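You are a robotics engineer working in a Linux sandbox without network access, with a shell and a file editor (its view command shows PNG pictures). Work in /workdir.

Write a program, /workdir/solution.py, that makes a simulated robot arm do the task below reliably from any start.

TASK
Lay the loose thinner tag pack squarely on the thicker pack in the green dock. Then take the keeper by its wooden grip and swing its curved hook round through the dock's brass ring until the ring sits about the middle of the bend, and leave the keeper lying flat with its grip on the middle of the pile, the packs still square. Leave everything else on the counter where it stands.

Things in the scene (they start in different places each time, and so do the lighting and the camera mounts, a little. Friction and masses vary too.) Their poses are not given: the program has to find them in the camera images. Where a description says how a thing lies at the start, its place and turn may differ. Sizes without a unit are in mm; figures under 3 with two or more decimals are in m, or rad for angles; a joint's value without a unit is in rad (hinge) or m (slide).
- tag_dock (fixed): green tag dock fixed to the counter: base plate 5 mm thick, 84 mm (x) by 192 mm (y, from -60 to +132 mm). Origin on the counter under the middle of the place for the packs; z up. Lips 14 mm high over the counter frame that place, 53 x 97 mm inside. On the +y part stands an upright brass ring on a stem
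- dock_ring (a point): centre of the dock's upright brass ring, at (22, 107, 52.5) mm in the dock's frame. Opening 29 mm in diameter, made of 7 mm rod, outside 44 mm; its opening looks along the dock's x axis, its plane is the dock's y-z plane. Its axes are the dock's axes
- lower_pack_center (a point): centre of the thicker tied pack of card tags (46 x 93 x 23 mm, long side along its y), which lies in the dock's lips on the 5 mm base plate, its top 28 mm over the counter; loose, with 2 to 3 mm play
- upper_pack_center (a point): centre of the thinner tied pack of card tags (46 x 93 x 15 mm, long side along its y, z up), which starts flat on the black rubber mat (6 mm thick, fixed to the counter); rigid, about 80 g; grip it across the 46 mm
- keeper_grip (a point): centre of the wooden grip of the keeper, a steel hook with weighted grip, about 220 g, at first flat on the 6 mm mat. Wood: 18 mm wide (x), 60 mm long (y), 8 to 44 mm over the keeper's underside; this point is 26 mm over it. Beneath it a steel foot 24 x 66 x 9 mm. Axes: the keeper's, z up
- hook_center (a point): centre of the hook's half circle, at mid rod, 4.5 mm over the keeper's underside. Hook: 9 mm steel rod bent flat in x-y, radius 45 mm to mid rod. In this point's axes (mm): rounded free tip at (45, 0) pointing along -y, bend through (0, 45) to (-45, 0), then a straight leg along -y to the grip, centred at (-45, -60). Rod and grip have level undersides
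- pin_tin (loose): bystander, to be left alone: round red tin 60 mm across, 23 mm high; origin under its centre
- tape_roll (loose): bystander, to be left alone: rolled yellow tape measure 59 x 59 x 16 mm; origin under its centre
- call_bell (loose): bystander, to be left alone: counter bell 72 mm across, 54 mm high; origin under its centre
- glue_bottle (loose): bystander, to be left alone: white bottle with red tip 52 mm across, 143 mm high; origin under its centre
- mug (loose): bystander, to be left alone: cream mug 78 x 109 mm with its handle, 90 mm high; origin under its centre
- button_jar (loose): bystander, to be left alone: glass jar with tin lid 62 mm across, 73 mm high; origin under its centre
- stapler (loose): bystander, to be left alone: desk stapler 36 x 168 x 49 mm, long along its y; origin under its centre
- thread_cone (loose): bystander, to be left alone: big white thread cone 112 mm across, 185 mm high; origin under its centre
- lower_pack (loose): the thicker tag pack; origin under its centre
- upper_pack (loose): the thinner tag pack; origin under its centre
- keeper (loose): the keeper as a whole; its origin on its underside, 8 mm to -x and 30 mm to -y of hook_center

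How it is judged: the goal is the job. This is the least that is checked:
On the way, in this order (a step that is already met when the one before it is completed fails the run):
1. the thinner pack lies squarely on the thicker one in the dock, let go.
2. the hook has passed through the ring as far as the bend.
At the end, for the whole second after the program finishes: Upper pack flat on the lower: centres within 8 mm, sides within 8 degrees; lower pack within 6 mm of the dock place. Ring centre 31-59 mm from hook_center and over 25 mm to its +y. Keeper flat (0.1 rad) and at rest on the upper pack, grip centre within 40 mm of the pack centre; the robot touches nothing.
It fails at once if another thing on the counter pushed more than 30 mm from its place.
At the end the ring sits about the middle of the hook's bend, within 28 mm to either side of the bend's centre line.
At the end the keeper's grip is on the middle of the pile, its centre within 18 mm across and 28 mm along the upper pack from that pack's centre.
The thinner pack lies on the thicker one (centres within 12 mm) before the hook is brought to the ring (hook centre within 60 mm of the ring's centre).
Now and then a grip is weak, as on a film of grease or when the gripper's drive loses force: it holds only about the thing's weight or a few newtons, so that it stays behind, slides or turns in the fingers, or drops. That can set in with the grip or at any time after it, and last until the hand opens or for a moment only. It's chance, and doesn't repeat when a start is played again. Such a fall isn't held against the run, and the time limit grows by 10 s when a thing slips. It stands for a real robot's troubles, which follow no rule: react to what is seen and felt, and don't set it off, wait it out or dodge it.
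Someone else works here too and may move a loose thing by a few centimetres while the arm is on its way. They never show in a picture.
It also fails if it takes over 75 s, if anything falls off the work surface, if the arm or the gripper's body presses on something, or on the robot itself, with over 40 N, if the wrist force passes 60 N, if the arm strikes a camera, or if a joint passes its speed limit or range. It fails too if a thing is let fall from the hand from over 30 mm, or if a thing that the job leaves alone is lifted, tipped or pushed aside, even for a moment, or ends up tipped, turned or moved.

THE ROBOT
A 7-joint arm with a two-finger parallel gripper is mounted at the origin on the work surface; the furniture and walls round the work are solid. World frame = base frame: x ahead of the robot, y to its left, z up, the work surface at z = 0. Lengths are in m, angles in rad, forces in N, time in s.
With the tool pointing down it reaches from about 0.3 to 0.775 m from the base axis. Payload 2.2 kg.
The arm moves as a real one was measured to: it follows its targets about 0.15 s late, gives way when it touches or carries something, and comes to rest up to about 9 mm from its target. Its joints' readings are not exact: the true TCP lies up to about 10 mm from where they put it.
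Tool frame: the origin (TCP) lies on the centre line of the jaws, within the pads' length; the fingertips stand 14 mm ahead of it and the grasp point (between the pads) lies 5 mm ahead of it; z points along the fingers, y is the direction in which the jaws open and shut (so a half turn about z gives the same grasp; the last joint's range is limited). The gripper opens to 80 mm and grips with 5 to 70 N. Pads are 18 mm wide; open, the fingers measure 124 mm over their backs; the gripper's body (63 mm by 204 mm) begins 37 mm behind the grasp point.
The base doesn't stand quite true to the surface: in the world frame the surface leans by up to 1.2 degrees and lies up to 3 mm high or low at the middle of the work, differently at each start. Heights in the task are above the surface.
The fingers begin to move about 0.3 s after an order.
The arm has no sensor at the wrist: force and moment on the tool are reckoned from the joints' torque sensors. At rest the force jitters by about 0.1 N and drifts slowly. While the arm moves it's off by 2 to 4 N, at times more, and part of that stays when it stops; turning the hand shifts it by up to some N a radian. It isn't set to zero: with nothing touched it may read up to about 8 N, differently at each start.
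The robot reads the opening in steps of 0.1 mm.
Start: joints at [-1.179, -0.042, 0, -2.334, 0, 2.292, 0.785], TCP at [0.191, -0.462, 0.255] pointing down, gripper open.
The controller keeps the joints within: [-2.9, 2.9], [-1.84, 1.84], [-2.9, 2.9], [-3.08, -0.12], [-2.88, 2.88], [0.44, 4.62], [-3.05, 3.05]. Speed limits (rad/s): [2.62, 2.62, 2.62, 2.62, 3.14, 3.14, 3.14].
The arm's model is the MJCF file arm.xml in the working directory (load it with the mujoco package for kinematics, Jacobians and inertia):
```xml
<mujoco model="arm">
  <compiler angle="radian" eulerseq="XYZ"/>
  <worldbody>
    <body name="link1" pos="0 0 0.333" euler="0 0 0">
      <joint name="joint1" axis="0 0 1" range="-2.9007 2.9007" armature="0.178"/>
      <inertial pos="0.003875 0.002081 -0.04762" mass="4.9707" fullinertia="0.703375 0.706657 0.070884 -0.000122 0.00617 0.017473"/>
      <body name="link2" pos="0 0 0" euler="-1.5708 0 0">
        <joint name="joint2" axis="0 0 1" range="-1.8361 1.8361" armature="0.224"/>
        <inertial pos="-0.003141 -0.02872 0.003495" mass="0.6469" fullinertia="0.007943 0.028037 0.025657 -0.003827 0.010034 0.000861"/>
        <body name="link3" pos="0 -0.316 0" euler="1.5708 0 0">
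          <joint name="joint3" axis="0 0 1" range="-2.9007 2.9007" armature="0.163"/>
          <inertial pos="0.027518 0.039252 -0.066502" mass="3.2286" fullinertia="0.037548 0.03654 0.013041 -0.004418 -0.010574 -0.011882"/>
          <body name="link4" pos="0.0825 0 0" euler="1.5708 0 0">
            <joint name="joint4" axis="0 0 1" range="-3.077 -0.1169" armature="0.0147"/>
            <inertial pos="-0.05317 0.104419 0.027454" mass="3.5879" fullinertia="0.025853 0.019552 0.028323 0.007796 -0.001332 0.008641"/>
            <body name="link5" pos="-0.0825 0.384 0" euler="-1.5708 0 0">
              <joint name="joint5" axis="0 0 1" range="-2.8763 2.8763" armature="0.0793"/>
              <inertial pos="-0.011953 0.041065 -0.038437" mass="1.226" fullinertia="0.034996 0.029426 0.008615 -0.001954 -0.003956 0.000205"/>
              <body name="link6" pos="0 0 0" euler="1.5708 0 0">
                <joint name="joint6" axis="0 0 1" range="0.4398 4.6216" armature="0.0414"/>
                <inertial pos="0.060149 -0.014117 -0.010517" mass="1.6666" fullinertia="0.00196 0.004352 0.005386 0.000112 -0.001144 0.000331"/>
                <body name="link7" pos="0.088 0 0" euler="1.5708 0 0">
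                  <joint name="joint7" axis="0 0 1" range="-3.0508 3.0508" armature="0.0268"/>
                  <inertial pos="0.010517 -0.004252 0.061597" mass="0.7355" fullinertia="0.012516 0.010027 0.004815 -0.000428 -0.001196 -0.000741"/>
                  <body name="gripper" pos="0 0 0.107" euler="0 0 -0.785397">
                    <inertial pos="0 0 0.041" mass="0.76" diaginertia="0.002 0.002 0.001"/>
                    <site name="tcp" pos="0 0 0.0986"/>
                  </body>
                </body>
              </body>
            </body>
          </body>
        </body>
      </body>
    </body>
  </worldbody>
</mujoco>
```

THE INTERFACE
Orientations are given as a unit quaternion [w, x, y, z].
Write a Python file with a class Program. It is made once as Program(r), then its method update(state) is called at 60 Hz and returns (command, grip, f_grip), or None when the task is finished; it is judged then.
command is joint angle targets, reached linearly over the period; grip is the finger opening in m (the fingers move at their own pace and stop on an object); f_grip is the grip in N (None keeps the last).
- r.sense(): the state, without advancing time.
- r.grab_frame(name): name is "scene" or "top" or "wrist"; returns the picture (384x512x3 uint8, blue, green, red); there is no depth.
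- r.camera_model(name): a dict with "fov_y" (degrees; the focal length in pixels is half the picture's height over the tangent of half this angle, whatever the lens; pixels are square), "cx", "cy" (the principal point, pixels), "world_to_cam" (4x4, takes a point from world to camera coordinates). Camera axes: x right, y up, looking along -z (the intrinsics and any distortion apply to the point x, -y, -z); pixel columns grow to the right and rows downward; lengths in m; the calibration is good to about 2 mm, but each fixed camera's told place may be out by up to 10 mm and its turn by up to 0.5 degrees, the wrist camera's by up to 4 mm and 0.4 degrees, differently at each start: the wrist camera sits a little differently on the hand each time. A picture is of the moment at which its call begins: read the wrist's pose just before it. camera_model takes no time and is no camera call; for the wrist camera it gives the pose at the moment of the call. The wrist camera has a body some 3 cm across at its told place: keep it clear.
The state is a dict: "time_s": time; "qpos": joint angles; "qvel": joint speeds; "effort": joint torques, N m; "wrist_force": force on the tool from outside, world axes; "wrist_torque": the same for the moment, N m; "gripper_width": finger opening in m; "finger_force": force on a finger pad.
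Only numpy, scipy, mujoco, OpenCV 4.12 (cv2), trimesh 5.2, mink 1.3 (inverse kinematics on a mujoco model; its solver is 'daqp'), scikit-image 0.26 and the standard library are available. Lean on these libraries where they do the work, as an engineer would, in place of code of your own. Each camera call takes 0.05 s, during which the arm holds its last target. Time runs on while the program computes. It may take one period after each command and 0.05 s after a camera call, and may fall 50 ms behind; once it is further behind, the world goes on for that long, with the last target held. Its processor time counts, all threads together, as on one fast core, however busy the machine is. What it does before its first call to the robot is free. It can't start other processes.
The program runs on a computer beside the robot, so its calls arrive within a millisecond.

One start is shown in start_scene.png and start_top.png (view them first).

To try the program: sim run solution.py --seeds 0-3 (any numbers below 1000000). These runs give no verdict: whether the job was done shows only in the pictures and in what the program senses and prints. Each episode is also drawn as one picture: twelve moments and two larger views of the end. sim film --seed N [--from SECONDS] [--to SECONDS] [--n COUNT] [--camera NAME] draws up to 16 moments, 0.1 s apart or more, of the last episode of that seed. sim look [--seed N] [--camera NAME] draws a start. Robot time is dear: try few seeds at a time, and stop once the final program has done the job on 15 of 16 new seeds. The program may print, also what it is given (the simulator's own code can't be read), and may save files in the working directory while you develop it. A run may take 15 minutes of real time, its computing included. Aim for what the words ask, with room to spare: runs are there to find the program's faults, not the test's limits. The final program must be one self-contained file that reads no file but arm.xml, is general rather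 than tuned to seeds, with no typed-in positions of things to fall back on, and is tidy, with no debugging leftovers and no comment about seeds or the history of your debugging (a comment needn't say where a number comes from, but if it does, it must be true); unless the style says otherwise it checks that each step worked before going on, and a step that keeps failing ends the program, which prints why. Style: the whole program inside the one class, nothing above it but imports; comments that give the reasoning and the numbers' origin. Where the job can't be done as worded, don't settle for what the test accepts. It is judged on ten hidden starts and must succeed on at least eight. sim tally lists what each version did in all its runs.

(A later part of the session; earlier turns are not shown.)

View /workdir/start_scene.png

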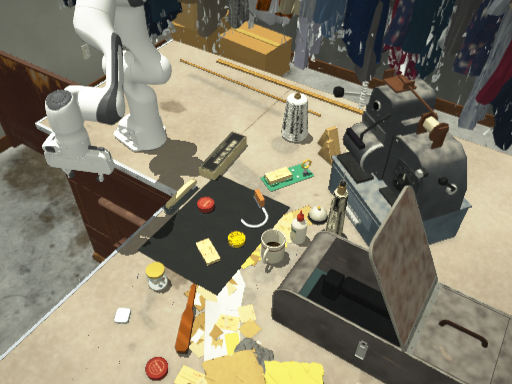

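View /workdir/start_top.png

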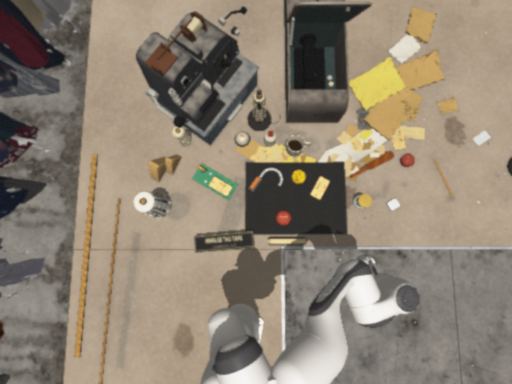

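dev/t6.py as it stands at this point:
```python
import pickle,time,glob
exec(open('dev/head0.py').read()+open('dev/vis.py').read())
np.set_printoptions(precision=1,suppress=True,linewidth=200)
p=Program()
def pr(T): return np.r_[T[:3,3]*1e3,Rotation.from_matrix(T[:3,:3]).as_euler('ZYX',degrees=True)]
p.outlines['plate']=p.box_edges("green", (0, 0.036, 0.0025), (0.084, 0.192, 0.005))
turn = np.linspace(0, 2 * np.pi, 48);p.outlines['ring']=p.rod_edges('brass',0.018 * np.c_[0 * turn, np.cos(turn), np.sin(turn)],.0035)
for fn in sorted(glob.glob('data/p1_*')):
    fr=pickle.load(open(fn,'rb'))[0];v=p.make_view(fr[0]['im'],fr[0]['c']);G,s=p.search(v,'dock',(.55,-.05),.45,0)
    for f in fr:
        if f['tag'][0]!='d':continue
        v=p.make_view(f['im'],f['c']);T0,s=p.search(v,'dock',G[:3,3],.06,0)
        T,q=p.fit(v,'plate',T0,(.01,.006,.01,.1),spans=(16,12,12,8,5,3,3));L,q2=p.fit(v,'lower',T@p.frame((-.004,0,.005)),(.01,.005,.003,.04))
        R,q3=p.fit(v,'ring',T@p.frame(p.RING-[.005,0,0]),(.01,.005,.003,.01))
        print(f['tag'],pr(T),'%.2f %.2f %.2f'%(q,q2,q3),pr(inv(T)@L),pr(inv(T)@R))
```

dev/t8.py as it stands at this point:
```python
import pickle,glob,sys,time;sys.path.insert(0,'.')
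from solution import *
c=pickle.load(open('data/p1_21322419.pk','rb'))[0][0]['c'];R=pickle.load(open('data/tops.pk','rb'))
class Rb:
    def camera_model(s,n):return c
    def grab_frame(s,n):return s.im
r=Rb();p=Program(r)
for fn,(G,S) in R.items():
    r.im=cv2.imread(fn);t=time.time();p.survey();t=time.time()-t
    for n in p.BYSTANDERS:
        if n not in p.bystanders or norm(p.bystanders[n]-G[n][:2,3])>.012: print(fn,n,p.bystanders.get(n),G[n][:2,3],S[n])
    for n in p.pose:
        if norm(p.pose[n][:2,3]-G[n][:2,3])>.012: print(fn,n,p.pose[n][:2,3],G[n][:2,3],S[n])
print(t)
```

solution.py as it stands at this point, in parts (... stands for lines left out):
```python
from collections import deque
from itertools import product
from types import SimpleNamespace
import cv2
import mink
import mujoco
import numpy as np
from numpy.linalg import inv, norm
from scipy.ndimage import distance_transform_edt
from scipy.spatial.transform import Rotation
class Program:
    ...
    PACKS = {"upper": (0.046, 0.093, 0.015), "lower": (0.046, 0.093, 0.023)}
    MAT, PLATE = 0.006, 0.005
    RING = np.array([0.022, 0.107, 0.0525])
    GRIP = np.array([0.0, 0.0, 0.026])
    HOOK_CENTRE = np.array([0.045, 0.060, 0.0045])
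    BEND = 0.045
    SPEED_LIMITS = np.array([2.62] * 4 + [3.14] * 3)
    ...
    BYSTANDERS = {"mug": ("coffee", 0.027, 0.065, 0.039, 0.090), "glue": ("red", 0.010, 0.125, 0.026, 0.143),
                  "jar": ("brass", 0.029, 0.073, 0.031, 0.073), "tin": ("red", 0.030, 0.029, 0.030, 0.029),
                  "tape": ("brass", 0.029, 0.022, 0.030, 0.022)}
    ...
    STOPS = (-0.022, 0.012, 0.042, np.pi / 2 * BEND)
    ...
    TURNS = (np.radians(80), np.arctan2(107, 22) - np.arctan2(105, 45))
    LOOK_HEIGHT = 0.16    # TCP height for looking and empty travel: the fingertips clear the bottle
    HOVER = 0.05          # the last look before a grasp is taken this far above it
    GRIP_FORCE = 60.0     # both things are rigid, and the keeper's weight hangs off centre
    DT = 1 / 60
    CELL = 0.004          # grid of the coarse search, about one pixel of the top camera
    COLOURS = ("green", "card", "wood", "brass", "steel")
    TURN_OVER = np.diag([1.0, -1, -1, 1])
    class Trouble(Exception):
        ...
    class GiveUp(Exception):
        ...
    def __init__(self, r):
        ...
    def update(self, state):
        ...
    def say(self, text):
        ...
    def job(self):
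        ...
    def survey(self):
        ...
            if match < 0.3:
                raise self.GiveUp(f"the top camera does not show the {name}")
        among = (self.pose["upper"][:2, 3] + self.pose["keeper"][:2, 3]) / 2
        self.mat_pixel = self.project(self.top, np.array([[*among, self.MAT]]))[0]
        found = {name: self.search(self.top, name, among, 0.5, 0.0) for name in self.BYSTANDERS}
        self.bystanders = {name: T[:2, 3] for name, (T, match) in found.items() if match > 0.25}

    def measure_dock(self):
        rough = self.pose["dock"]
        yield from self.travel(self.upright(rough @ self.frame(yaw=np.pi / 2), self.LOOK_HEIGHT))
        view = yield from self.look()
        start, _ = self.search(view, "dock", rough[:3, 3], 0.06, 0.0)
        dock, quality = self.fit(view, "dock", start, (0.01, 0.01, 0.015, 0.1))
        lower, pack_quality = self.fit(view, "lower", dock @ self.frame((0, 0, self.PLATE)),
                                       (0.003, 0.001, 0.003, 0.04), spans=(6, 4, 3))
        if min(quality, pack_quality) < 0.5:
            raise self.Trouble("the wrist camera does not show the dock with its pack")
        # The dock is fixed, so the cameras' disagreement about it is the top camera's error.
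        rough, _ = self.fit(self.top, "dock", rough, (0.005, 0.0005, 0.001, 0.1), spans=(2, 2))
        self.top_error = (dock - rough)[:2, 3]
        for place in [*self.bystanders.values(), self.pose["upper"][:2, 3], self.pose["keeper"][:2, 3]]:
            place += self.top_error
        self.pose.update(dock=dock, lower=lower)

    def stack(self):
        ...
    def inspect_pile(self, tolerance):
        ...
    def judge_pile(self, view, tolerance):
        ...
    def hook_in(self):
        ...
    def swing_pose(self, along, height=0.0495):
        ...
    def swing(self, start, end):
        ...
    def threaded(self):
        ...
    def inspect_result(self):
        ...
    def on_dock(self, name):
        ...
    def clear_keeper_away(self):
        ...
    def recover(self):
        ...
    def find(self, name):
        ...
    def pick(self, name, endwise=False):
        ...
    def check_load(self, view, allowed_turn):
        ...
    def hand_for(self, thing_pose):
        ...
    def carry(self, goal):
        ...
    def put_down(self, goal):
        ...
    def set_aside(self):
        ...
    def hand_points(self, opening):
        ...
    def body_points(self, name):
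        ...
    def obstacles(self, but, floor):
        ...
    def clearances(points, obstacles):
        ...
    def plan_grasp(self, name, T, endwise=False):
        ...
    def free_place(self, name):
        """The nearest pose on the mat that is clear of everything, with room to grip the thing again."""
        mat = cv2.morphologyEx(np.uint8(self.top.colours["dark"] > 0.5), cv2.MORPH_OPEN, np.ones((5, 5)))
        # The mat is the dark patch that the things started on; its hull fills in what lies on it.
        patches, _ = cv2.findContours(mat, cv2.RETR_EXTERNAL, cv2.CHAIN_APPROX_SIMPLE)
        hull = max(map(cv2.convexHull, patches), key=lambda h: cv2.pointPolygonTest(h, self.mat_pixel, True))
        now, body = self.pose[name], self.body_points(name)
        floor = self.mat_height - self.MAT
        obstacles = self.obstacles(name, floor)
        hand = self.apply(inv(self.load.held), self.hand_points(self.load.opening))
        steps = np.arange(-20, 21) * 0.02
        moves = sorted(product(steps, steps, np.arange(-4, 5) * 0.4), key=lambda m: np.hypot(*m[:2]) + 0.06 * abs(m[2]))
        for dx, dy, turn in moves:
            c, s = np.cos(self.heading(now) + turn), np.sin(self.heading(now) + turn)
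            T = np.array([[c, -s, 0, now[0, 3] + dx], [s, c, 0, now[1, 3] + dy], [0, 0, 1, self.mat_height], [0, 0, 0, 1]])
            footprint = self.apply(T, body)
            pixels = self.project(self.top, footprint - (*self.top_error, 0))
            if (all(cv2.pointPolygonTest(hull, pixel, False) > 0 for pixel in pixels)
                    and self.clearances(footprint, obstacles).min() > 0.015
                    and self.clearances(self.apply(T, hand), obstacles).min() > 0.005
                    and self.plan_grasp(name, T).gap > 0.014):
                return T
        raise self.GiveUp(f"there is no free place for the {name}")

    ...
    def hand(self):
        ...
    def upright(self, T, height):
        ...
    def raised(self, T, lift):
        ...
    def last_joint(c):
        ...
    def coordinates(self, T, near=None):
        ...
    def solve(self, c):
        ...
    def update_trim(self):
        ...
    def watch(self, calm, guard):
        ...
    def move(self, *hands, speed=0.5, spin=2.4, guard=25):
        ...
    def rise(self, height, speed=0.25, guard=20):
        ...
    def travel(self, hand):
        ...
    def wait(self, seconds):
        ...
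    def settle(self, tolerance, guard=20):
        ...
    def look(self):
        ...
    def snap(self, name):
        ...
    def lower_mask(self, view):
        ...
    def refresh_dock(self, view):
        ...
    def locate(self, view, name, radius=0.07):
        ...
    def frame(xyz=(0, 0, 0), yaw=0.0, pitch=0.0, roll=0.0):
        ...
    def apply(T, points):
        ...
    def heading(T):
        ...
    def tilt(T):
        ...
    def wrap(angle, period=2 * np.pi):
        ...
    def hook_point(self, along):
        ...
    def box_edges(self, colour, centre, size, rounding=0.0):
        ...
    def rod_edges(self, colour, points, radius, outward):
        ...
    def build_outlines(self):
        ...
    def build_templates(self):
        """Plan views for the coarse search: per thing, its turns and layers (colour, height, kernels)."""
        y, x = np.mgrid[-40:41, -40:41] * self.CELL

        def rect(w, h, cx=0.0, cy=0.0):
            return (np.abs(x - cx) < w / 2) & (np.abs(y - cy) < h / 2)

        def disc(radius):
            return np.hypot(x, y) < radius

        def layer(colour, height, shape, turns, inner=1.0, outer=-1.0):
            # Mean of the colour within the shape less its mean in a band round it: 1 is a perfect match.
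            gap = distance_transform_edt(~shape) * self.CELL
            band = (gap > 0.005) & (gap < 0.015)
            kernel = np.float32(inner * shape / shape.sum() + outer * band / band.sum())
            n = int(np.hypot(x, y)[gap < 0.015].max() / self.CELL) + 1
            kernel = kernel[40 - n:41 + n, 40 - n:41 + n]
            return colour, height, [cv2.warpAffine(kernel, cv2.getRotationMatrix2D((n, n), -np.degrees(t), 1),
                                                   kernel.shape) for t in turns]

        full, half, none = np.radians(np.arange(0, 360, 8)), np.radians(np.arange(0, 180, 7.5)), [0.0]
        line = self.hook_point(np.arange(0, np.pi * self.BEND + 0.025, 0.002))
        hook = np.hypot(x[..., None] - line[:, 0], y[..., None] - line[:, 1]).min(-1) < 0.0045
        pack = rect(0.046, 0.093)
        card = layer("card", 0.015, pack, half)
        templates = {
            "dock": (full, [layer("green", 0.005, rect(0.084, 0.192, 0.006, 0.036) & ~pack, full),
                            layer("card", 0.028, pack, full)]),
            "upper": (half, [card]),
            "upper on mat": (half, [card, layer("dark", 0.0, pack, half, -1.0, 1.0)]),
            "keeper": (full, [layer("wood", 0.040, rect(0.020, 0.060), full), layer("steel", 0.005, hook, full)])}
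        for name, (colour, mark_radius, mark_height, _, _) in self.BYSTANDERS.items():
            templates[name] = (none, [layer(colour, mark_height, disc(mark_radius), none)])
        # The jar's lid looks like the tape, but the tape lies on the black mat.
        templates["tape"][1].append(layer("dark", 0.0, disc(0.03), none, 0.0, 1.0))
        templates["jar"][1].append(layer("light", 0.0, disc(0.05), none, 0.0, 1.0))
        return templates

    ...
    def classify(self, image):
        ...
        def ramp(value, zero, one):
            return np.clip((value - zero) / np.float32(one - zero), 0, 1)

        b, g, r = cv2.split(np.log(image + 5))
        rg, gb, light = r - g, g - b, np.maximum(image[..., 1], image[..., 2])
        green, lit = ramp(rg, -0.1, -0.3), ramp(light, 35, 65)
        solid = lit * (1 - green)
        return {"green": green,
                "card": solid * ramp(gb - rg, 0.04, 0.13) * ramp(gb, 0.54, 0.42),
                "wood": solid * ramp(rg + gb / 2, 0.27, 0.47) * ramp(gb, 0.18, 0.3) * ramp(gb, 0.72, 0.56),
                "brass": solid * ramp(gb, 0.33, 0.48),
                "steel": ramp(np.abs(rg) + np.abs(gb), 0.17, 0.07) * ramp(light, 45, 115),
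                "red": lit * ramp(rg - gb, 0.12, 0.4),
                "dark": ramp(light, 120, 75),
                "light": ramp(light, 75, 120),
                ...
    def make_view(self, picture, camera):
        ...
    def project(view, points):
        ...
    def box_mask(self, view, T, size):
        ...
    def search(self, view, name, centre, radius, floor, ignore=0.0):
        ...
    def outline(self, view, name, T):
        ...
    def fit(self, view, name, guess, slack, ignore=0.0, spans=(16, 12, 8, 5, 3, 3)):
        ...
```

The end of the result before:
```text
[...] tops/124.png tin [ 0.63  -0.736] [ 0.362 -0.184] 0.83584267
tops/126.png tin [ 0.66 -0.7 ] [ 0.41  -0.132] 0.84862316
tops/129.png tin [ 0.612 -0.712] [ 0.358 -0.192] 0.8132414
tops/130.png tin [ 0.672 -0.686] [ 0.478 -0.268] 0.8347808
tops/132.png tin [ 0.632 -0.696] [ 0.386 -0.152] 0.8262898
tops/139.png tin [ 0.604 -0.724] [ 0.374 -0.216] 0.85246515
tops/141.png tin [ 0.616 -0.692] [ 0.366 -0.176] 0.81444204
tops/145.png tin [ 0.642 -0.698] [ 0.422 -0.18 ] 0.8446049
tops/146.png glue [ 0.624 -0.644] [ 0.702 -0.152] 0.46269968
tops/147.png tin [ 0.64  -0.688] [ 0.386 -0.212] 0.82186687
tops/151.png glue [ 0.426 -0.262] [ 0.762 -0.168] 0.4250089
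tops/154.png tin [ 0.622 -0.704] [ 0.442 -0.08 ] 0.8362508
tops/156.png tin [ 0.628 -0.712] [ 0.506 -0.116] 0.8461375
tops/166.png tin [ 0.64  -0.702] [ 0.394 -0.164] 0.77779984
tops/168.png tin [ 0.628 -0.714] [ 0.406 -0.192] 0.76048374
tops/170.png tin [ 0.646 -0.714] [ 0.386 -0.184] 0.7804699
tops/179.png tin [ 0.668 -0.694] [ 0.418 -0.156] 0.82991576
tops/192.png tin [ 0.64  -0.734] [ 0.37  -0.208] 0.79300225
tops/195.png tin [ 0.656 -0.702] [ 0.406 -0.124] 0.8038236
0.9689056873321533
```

```bash
cd /workdir; python - <<'E'
s=open('dev/vis.py').read()
s=s.replace('''        # The jar's lid looks like the tape, but the tape lies on the black mat.
        templates["tape"][1].append(layer("dark", 0.0, disc(0.03), none, 0.0, 1.0))
        templates["jar"][1].append(layer("light", 0.0, disc(0.05), none, 0.0, 1.0))
''','''        # Marks of like colour are told apart by what surrounds them.
        for name, colour, radius in (("tape", "dark", 0.03), ("tin", "dark", 0.03),
                                     ("jar", "pale", 0.045), ("glue", "pale", 0.011)):
            height = self.BYSTANDERS[name][2]
            templates[name][1].append(layer(colour, height, disc(radius), none, 0.0, 1.0))
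''').replace('''"light": ramp(light, 75, 120),''','''"pale": ramp(light, 75, 120) * ramp(rg + gb, 0.5, 0.3),''')
open('dev/vis.py','w').write(s)
s=open('dev/head.py').read()
a=s.index('        among = ');b=s.index('    def measure_dock')
s=s[:a]+'''        # The mat is the dark patch that the pack lies on; its hull fills in the things at its edge.
        dark = cv2.morphologyEx(np.uint8(self.top.colours["dark"] > 0.5), cv2.MORPH_OPEN, np.ones((5, 5)))
        patches, _ = cv2.findContours(dark, cv2.RETR_EXTERNAL, cv2.CHAIN_APPROX_SIMPLE)
        pixel = self.project(self.top, self.pose["upper"][None, :3, 3])[0]
        self.mat = max(map(cv2.convexHull, patches), key=lambda hull: cv2.pointPolygonTest(hull, pixel, True))
        x, y, w, h = cv2.boundingRect(self.mat)
        middle = np.linalg.solve(self.top.P[:, [0, 1, 3]], (x + w / 2, y + h / 2, 1))
        found = {name: self.search(self.top, name, middle[:2] / middle[2], 0.38, 0.0) for name in self.BYSTANDERS}
        self.bystanders = {name: T[:2, 3] for name, (T, match) in found.items() if match > 0.25}

'''+s[b:]
a=s.index('        mat = cv2.morph');b=s.index('        now, body = ')
s=s[:a]+s[b:]
s=s.replace('cv2.pointPolygonTest(hull, pixel, False)','cv2.pointPolygonTest(self.mat, pixel, False)')
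open('dev/head.py','w').write(s)
E
cat dev/head.py dev/vis.py > solution.py
sed -i 's/^    for n in p.pose:/    A=cv2.contourArea(p.mat)\n    if not 6000<A<8000: print(fn,"mat",A)\n    for n in p.pose:/' dev/t8.py; python dev/t8.py
cat > dev/dbg.py <<'E'


Base = Program
class Program(Base):
    def __init__(s, r):
        super().__init__(r); s.fr=[]; s.log=[]
    def snap(s,name):
        c=s.r.camera_model(name);im=s.r.grab_frame(name)
        import sys
        tag=sys._getframe(2).f_code.co_name
        s.fr.append(dict(n=name,im=im,c=c,tag='%s %.1f'%(tag,s.state['time_s']),H=s.hand(),fits=[],w=s.state['gripper_width']))
        return s.make_view(im,c)
    def fit(s,view,name,guess,slack,*a,**k):
        T,q=super().fit(view,name,guess,slack,*a,**k)
        if view is not s.top: s.fr[-1]['fits'].append((name,guess.copy(),T.copy(),q,s.project(view,s.outline(view,name,T)[0])))
        return T,q
    def update(s,st):
        import pickle,time,traceback
        try: out=super().update(st)
        except Exception: print(traceback.format_exc()); out=None
        if out is not None: s.log.append(dict(st,q=s.q.copy(),trim=s.trim.copy(),target=s.target.copy(),H=s.hand() if len(s.log)%3==0 else None,open=s.opening))
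        if out is None or 73.5<st['time_s']<73.6:
            fn='data/r%05d.pk'%(time.time()%1e5);pickle.dump((s.fr,s.log),open(fn,'wb'));print(fn)
        return out
E
cat > dev/go.sh <<'E'
cd /workdir; cat dev/head.py dev/vis.py > solution.py; cat solution.py dev/dbg.py $2 > dev/run.py; sim run dev/run.py --seeds $1
E
cat > dev/show.py <<'E'
import pickle,sys,cv2,numpy as np
from scipy.spatial.transform import Rotation
np.set_printoptions(precision=1,suppress=True,linewidth=200)
def pr(T): return np.r_[T[:3,3]*1e3,Rotation.from_matrix(T[:3,:3]).as_euler('ZYX',degrees=True)]
fr=pickle.load(open(sys.argv[1],'rb'))[0]
fr=[f for f in fr if f['n']=='wrist']
if len(sys.argv)>2: fr=fr[int(sys.argv[2]):int(sys.argv[3])]
ims=[]
for f in fr:
    i=f['im'].copy();cv2.putText(i,f['tag'],(5,20),0,.6,(0,0,255),2);ims.append(i)
    for n in dict.fromkeys(x[0] for x in f['fits']):
        L=[x for x in f['fits'] if x[0]==n];_,g,T,q,px=max(L,key=lambda x:x[3])
        print(f['tag'],n,len(L),'%.2f'%q,pr(T),'d',(T-g)[:3,3]*1e3,'inhand',pr(np.linalg.inv(f['H'])@T))
        for u in px: cv2.circle(i,tuple(np.int32(np.clip(u,-99,999).round()).tolist()),0,(255,0,255),-1)
while len(ims)%4: ims.append(ims[0]*0)
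cv2.imwrite('m.png',np.vstack([np.hstack(ims[i:i+4]) for i in range(0,len(ims),4)]))
E
sh dev/go.sh 1
```

```text
tops/10.png mat 8252.0
tops/100.png mat 8346.5
tops/101.png mat 8381.0
tops/102.png jar [0.53698299 0.08433545] [ 0.528 -0.546] 0.7855565
tops/102.png mat 10111.0
tops/103.png mat 8474.0
tops/104.png mat 8944.5
tops/105.png mat 8573.0
tops/106.png mat 10573.5
tops/107.png jar [0.56765857 0.07574208] [ 0.468 -0.55 ] 0.8430624
tops/107.png mat 10277.0
tops/108.png jar [0.48518986 0.18331224] [ 0.504 -0.546] 0.8410013
tops/108.png mat 10253.0
tops/109.png jar [ 0.47911724 -0.50508874] [ 0.48  -0.526] 0.8417043
tops/109.png mat 10304.0
tops/11.png jar [ 0.57074734 -0.39698518] [ 0.496 -0.574] 0.83428276
tops/11.png mat 10388.5
tops/110.png jar [0.46959319 0.15419758] [ 0.496 -0.522] 0.8341937
tops/110.png mat 10573.0
tops/111.png jar [ 0.47912022 -0.54476141] [ 0.48  -0.562] 0.8588442
tops/111.png mat 10910.0
tops/112.png jar [0.51511723 0.10708233] [ 0.488 -0.558] 0.8476019
tops/112.png mat 10100.0
tops/113.png jar [ 0.48858373 -0.4949871 ] [ 0.488 -0.514] 0.7856418
tops/113.png mat 9709.5
tops/114.png jar [0.45081717 0.1864444 ] [ 0.516 -0.538] 0.8536665
tops/114.png mat 9453.5
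tops/115.png mat 8592.0
tops/116.png mat 8584.5
tops/117.png jar [0.5355086  0.06584532] [ 0.468 -0.538] 0.82020545
tops/117.png mat 9912.5
tops/118.png jar [ 0.49834429 -0.48999977] [ 0.508 -0.498] 0.7967449
tops/118.png mat 9910.5
tops/119.png jar [0.42230289 0.1798077 ] [ 0.536 -0.542] 0.8028577
tops/119.png mat 9945.5
tops/12.png jar [0.58749243 0.10570371] [ 0.488 -0.534] 0.82083315
tops/12.png mat 9687.0
tops/120.png mat 8529.5
tops/121.png mat 11733.5
tops/122.png jar [0.58964493 0.09945919] [ 0.496 -0.554] 0.7881808
tops/122.png mat 10133.0
tops/123.png jar [ 0.50018951 -0.49488656] [ 0.504 -0.514] 0.8304758
tops/123.png mat 10297.0
tops/124.png jar [0.53037442 0.07130242] [ 0.44 -0.55] 0.85914683
tops/124.png mat 10013.5
tops/125.png mat 8638.0
tops/126.png mat 10223.0
tops/127.png mat 10221.0
tops/128.png mat 14406.0
tops/129.png jar [0.48555177 0.18000649] [ 0.488 -0.53 ] 0.8343915
tops/129.png mat 10561.5
tops/13.png jar [0.48817026 0.16704302] [ 0.52  -0.554] 0.8375015
tops/13.png mat 10179.0
tops/130.png jar [0.490593   0.13204547] [ 0.536 -0.51 ] 0.8527372
tops/130.png mat 9962.0
tops/131.png jar [0.5555086  0.11784532] [ 0.484 -0.546] 0.83100915
tops/131.png mat 10147.5
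tops/132.png jar [ 0.48404633 -0.48161388] [ 0.484 -0.502] 0.8073278
tops/132.png mat 10117.0
tops/133.png mat 10295.5
tops/134.png mat 8983.5
tops/135.png jar [0.59250104 0.12461911] [ 0.48  -0.546] 0.855351
tops/135.png mat 9646.0
tops/137.png jar [0.51731398 0.16589805] [ 0.484 -0.558] 0.86701185
tops/137.png mat 10160.0
tops/138.png mat 8492.5
tops/139.png mat 10351.5
tops/14.png mat 9084.5
tops/140.png mat 10739.0
tops/141.png mat 10508.5
tops/142.png mat 8596.5
tops/143.png jar [ 0.5335385  -0.51499143] [ 0.532 -0.534] 0.77650255
tops/143.png mat 10833.5
tops/144.png mat 8487.5
tops/145.png jar [ 0.48118751 -0.48410001] [ 0.48  -0.502] 0.80593693
tops/145.png mat 9889.5
tops/146.png jar [ 0.49594842 -0.50091148] [ 0.5   -0.518] 0.79021144
tops/146.png mat 10229.5
tops/147.png jar [0.43763461 0.16838865] [ 0.448 -0.514] 0.8417459
tops/147.png mat 10140.5
tops/148.png mat 9980.5
tops/149.png jar [0.48840967 0.19137212] [ 0.468 -0.562] 0.83201826
tops/149.png mat 10000.5
tops/150.png jar [0.48411989 0.06802097] [ 0.524 -0.534] 0.84346056
tops/150.png mat 9993.5
tops/151.png mat 8641.0
tops/152.png jar [0.47536831 0.0711196 ] [ 0.468 -0.526] 0.87198937
tops/152.png mat 10072.5
tops/153.png jar [0.50457525 0.24014371] [ 0.504 -0.526] 0.81033105
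tops/153.png mat 10108.5
tops/154.png mat 10009.0
tops/155.png jar [0.51557517 0.118093  ] [ 0.456 -0.538] 0.86653924
tops/155.png mat 10343.0
tops/156.png jar [ 0.49363603 -0.50743617] [ 0.496 -0.522] 0.81384766
tops/156.png mat 9925.5
tops/157.png mat 10040.5
tops/159.png mat 8533.5
tops/16.png mat 8520.0
tops/160.png jar [0.50852202 0.20087676] [ 0.472 -0.534] 0.8250993
tops/160.png mat 9977.0
tops/161.png mat 10345.0
tops/162.png jar [ 0.48193028 -0.51192606] [ 0.48 -0.53] 0.77521384
tops/162.png mat 9882.5
tops/163.png jar [0.42980884 0.16827779] [ 0.48 -0.55] 0.82145125
tops/163.png mat 10718.0
tops/164.png jar [0.49932436 0.15786539] [ 0.456 -0.558] 0.85016525
tops/164.png mat 10221.0
tops/165.png mat 8315.5
tops/166.png mat 10202.0
tops/167.png jar [ 0.46146894 -0.49637577] [ 0.46  -0.514] 0.83049417
tops/167.png mat 9933.0
tops/168.png mat 11085.0
tops/169.png mat 8606.5
tops/17.png jar [0.49146724 0.13564971] [ 0.504 -0.554] 0.86533785
tops/17.png mat 10472.0
tops/170.png mat 11443.5
tops/171.png jar [0.49331398 0.10589805] [ 0.496 -0.566] 0.8185783
tops/171.png mat 10285.5
tops/172.png jar [0.43432433 0.17472932] [ 0.492 -0.506] 0.8434934
tops/172.png mat 9958.0
tops/173.png mat 8267.5
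tops/174.png mat 10057.0
tops/175.png jar [0.40241586 0.07349278] [ 0.432 -0.57 ] 0.8374463
tops/175.png mat 10362.5
tops/176.png mat 9819.0
tops/177.png mat 9943.0
tops/178.png jar [ 0.4955338  -0.48810163] [ 0.496 -0.506] 0.8354681
tops/178.png mat 10292.0
tops/179.png jar [0.45218951 0.18111344] [ 0.5   -0.526] 0.83859354
tops/179.png mat 9773.0
tops/18.png jar [0.53861025 0.11947356] [ 0.484 -0.566] 0.8317381
tops/18.png mat 9764.5
tops/180.png jar [0.51782803 0.10838033] [ 0.476 -0.526] 0.8462636
tops/180.png mat 9929.0
tops/181.png jar [0.51636827 0.16117917] [ 0.464 -0.55 ] 0.8580227
tops/181.png mat 10240.0
tops/182.png jar [0.46015544 0.10204959] [ 0.484 -0.514] 0.8287373
tops/182.png mat 9739.5
tops/183.png jar [ 0.49296826 -0.50780204] [ 0.496 -0.526] 0.8103909
tops/183.png mat 10265.0
tops/184.png jar [ 0.4669545  -0.49403463] [ 0.464 -0.514] 0.8441703
tops/184.png mat 10247.5
tops/185.png mat 8415.5
tops/186.png mat 11149.5
tops/187.png mat 10479.0
tops/188.png jar [ 0.46402408 -0.50367136] [ 0.464 -0.522] 0.8535616
tops/188.png mat 10025.0
tops/189.png mat 8521.0
tops/19.png jar [0.41847579 0.17674164] [ 0.532 -0.542] 0.811673
tops/19.png mat 9771.5
tops/191.png jar [ 0.70796361 -0.01000453] [ 0.496 -0.53 ] 0.77152
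tops/191.png mat 9829.0
tops/192.png mat 11513.5
tops/193.png jar [0.4898104  0.18023922] [ 0.504 -0.53 ] 0.83341104
tops/193.png mat 10198.0
tops/194.png jar [0.47466154 0.1428102 ] [ 0.508 -0.554] 0.81792164
tops/194.png mat 10108.5
tops/195.png jar [0.48345106 0.15950903] [ 0.54  -0.546] 0.8097899
tops/195.png mat 10135.0
tops/196.png jar [ 0.49441611 -0.58204098] [ 0.496 -0.594] 0.82866216
tops/196.png mat 8620.0
tops/197.png jar [0.54270591 0.07682465] [ 0.456 -0.526] 0.8323393
tops/197.png mat 9876.5
tops/198.png jar [0.48191075 0.08077205] [ 0.512 -0.53 ] 0.7910619
tops/198.png mat 9840.0
tops/199.png jar [0.4576863  0.17765423] [ 0.452 -0.518] 0.7862663
tops/199.png mat 10543.5
tops/20.png mug [ 0.36487575 -0.15734012] [ 0.738 -0.272] 0.5461274
tops/20.png glue [ 0.25687575 -0.31334012] [ 0.75  -0.176] 0.75838995
tops/20.png jar [0.59287575 0.21465988] [ 0.476 -0.534] 0.73885715
tops/20.png tape [ 0.52887575 -0.08934012] [ 0.594 -0.24 ] 0.904164
tops/20.png mat 24283.5
tops/21.png mat 8478.5
tops/22.png mat 8329.0
tops/23.png jar [0.49565791 0.20248221] [ 0.504 -0.522] 0.815317
tops/23.png mat 10426.5
tops/24.png jar [0.5233845  0.17925843] [ 0.508 -0.546] 0.8706309
tops/24.png mat 10245.0
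tops/25.png mat 8547.0
0.9496982097625732
seed 1: ran (76.18 s, 1.49 s of it while the program computed)
  peaks (forces smoothed over 0.04 s; joint_speed as a share of its limit): {'wrist_N': 26.72, 'joint_speed': 0.68}
  printed:
     18.0 s  packs 3.7 mm and 0.3 deg apart
     38.0 s  trouble: nothing is felt under the keeper
     44.0 s  trouble while recovering: the hand met 12 N
     45.9 s  trouble while recovering: the hand met 13 N
     66.7 s  trouble: nothing is felt under the keeper
     72.5 s  trouble while recovering: the hand met 12 N
    data/r22618.pk
     74.5 s  trouble while recovering: the hand met 13 N
     74.7 s  trouble while recovering: the hand met 12 N
     74.7 s  giving up: the hand cannot be freed
    data/r22619.pk
seed 1 drawn, picture: /workdir/pics/film_4_1.png
1 run
```

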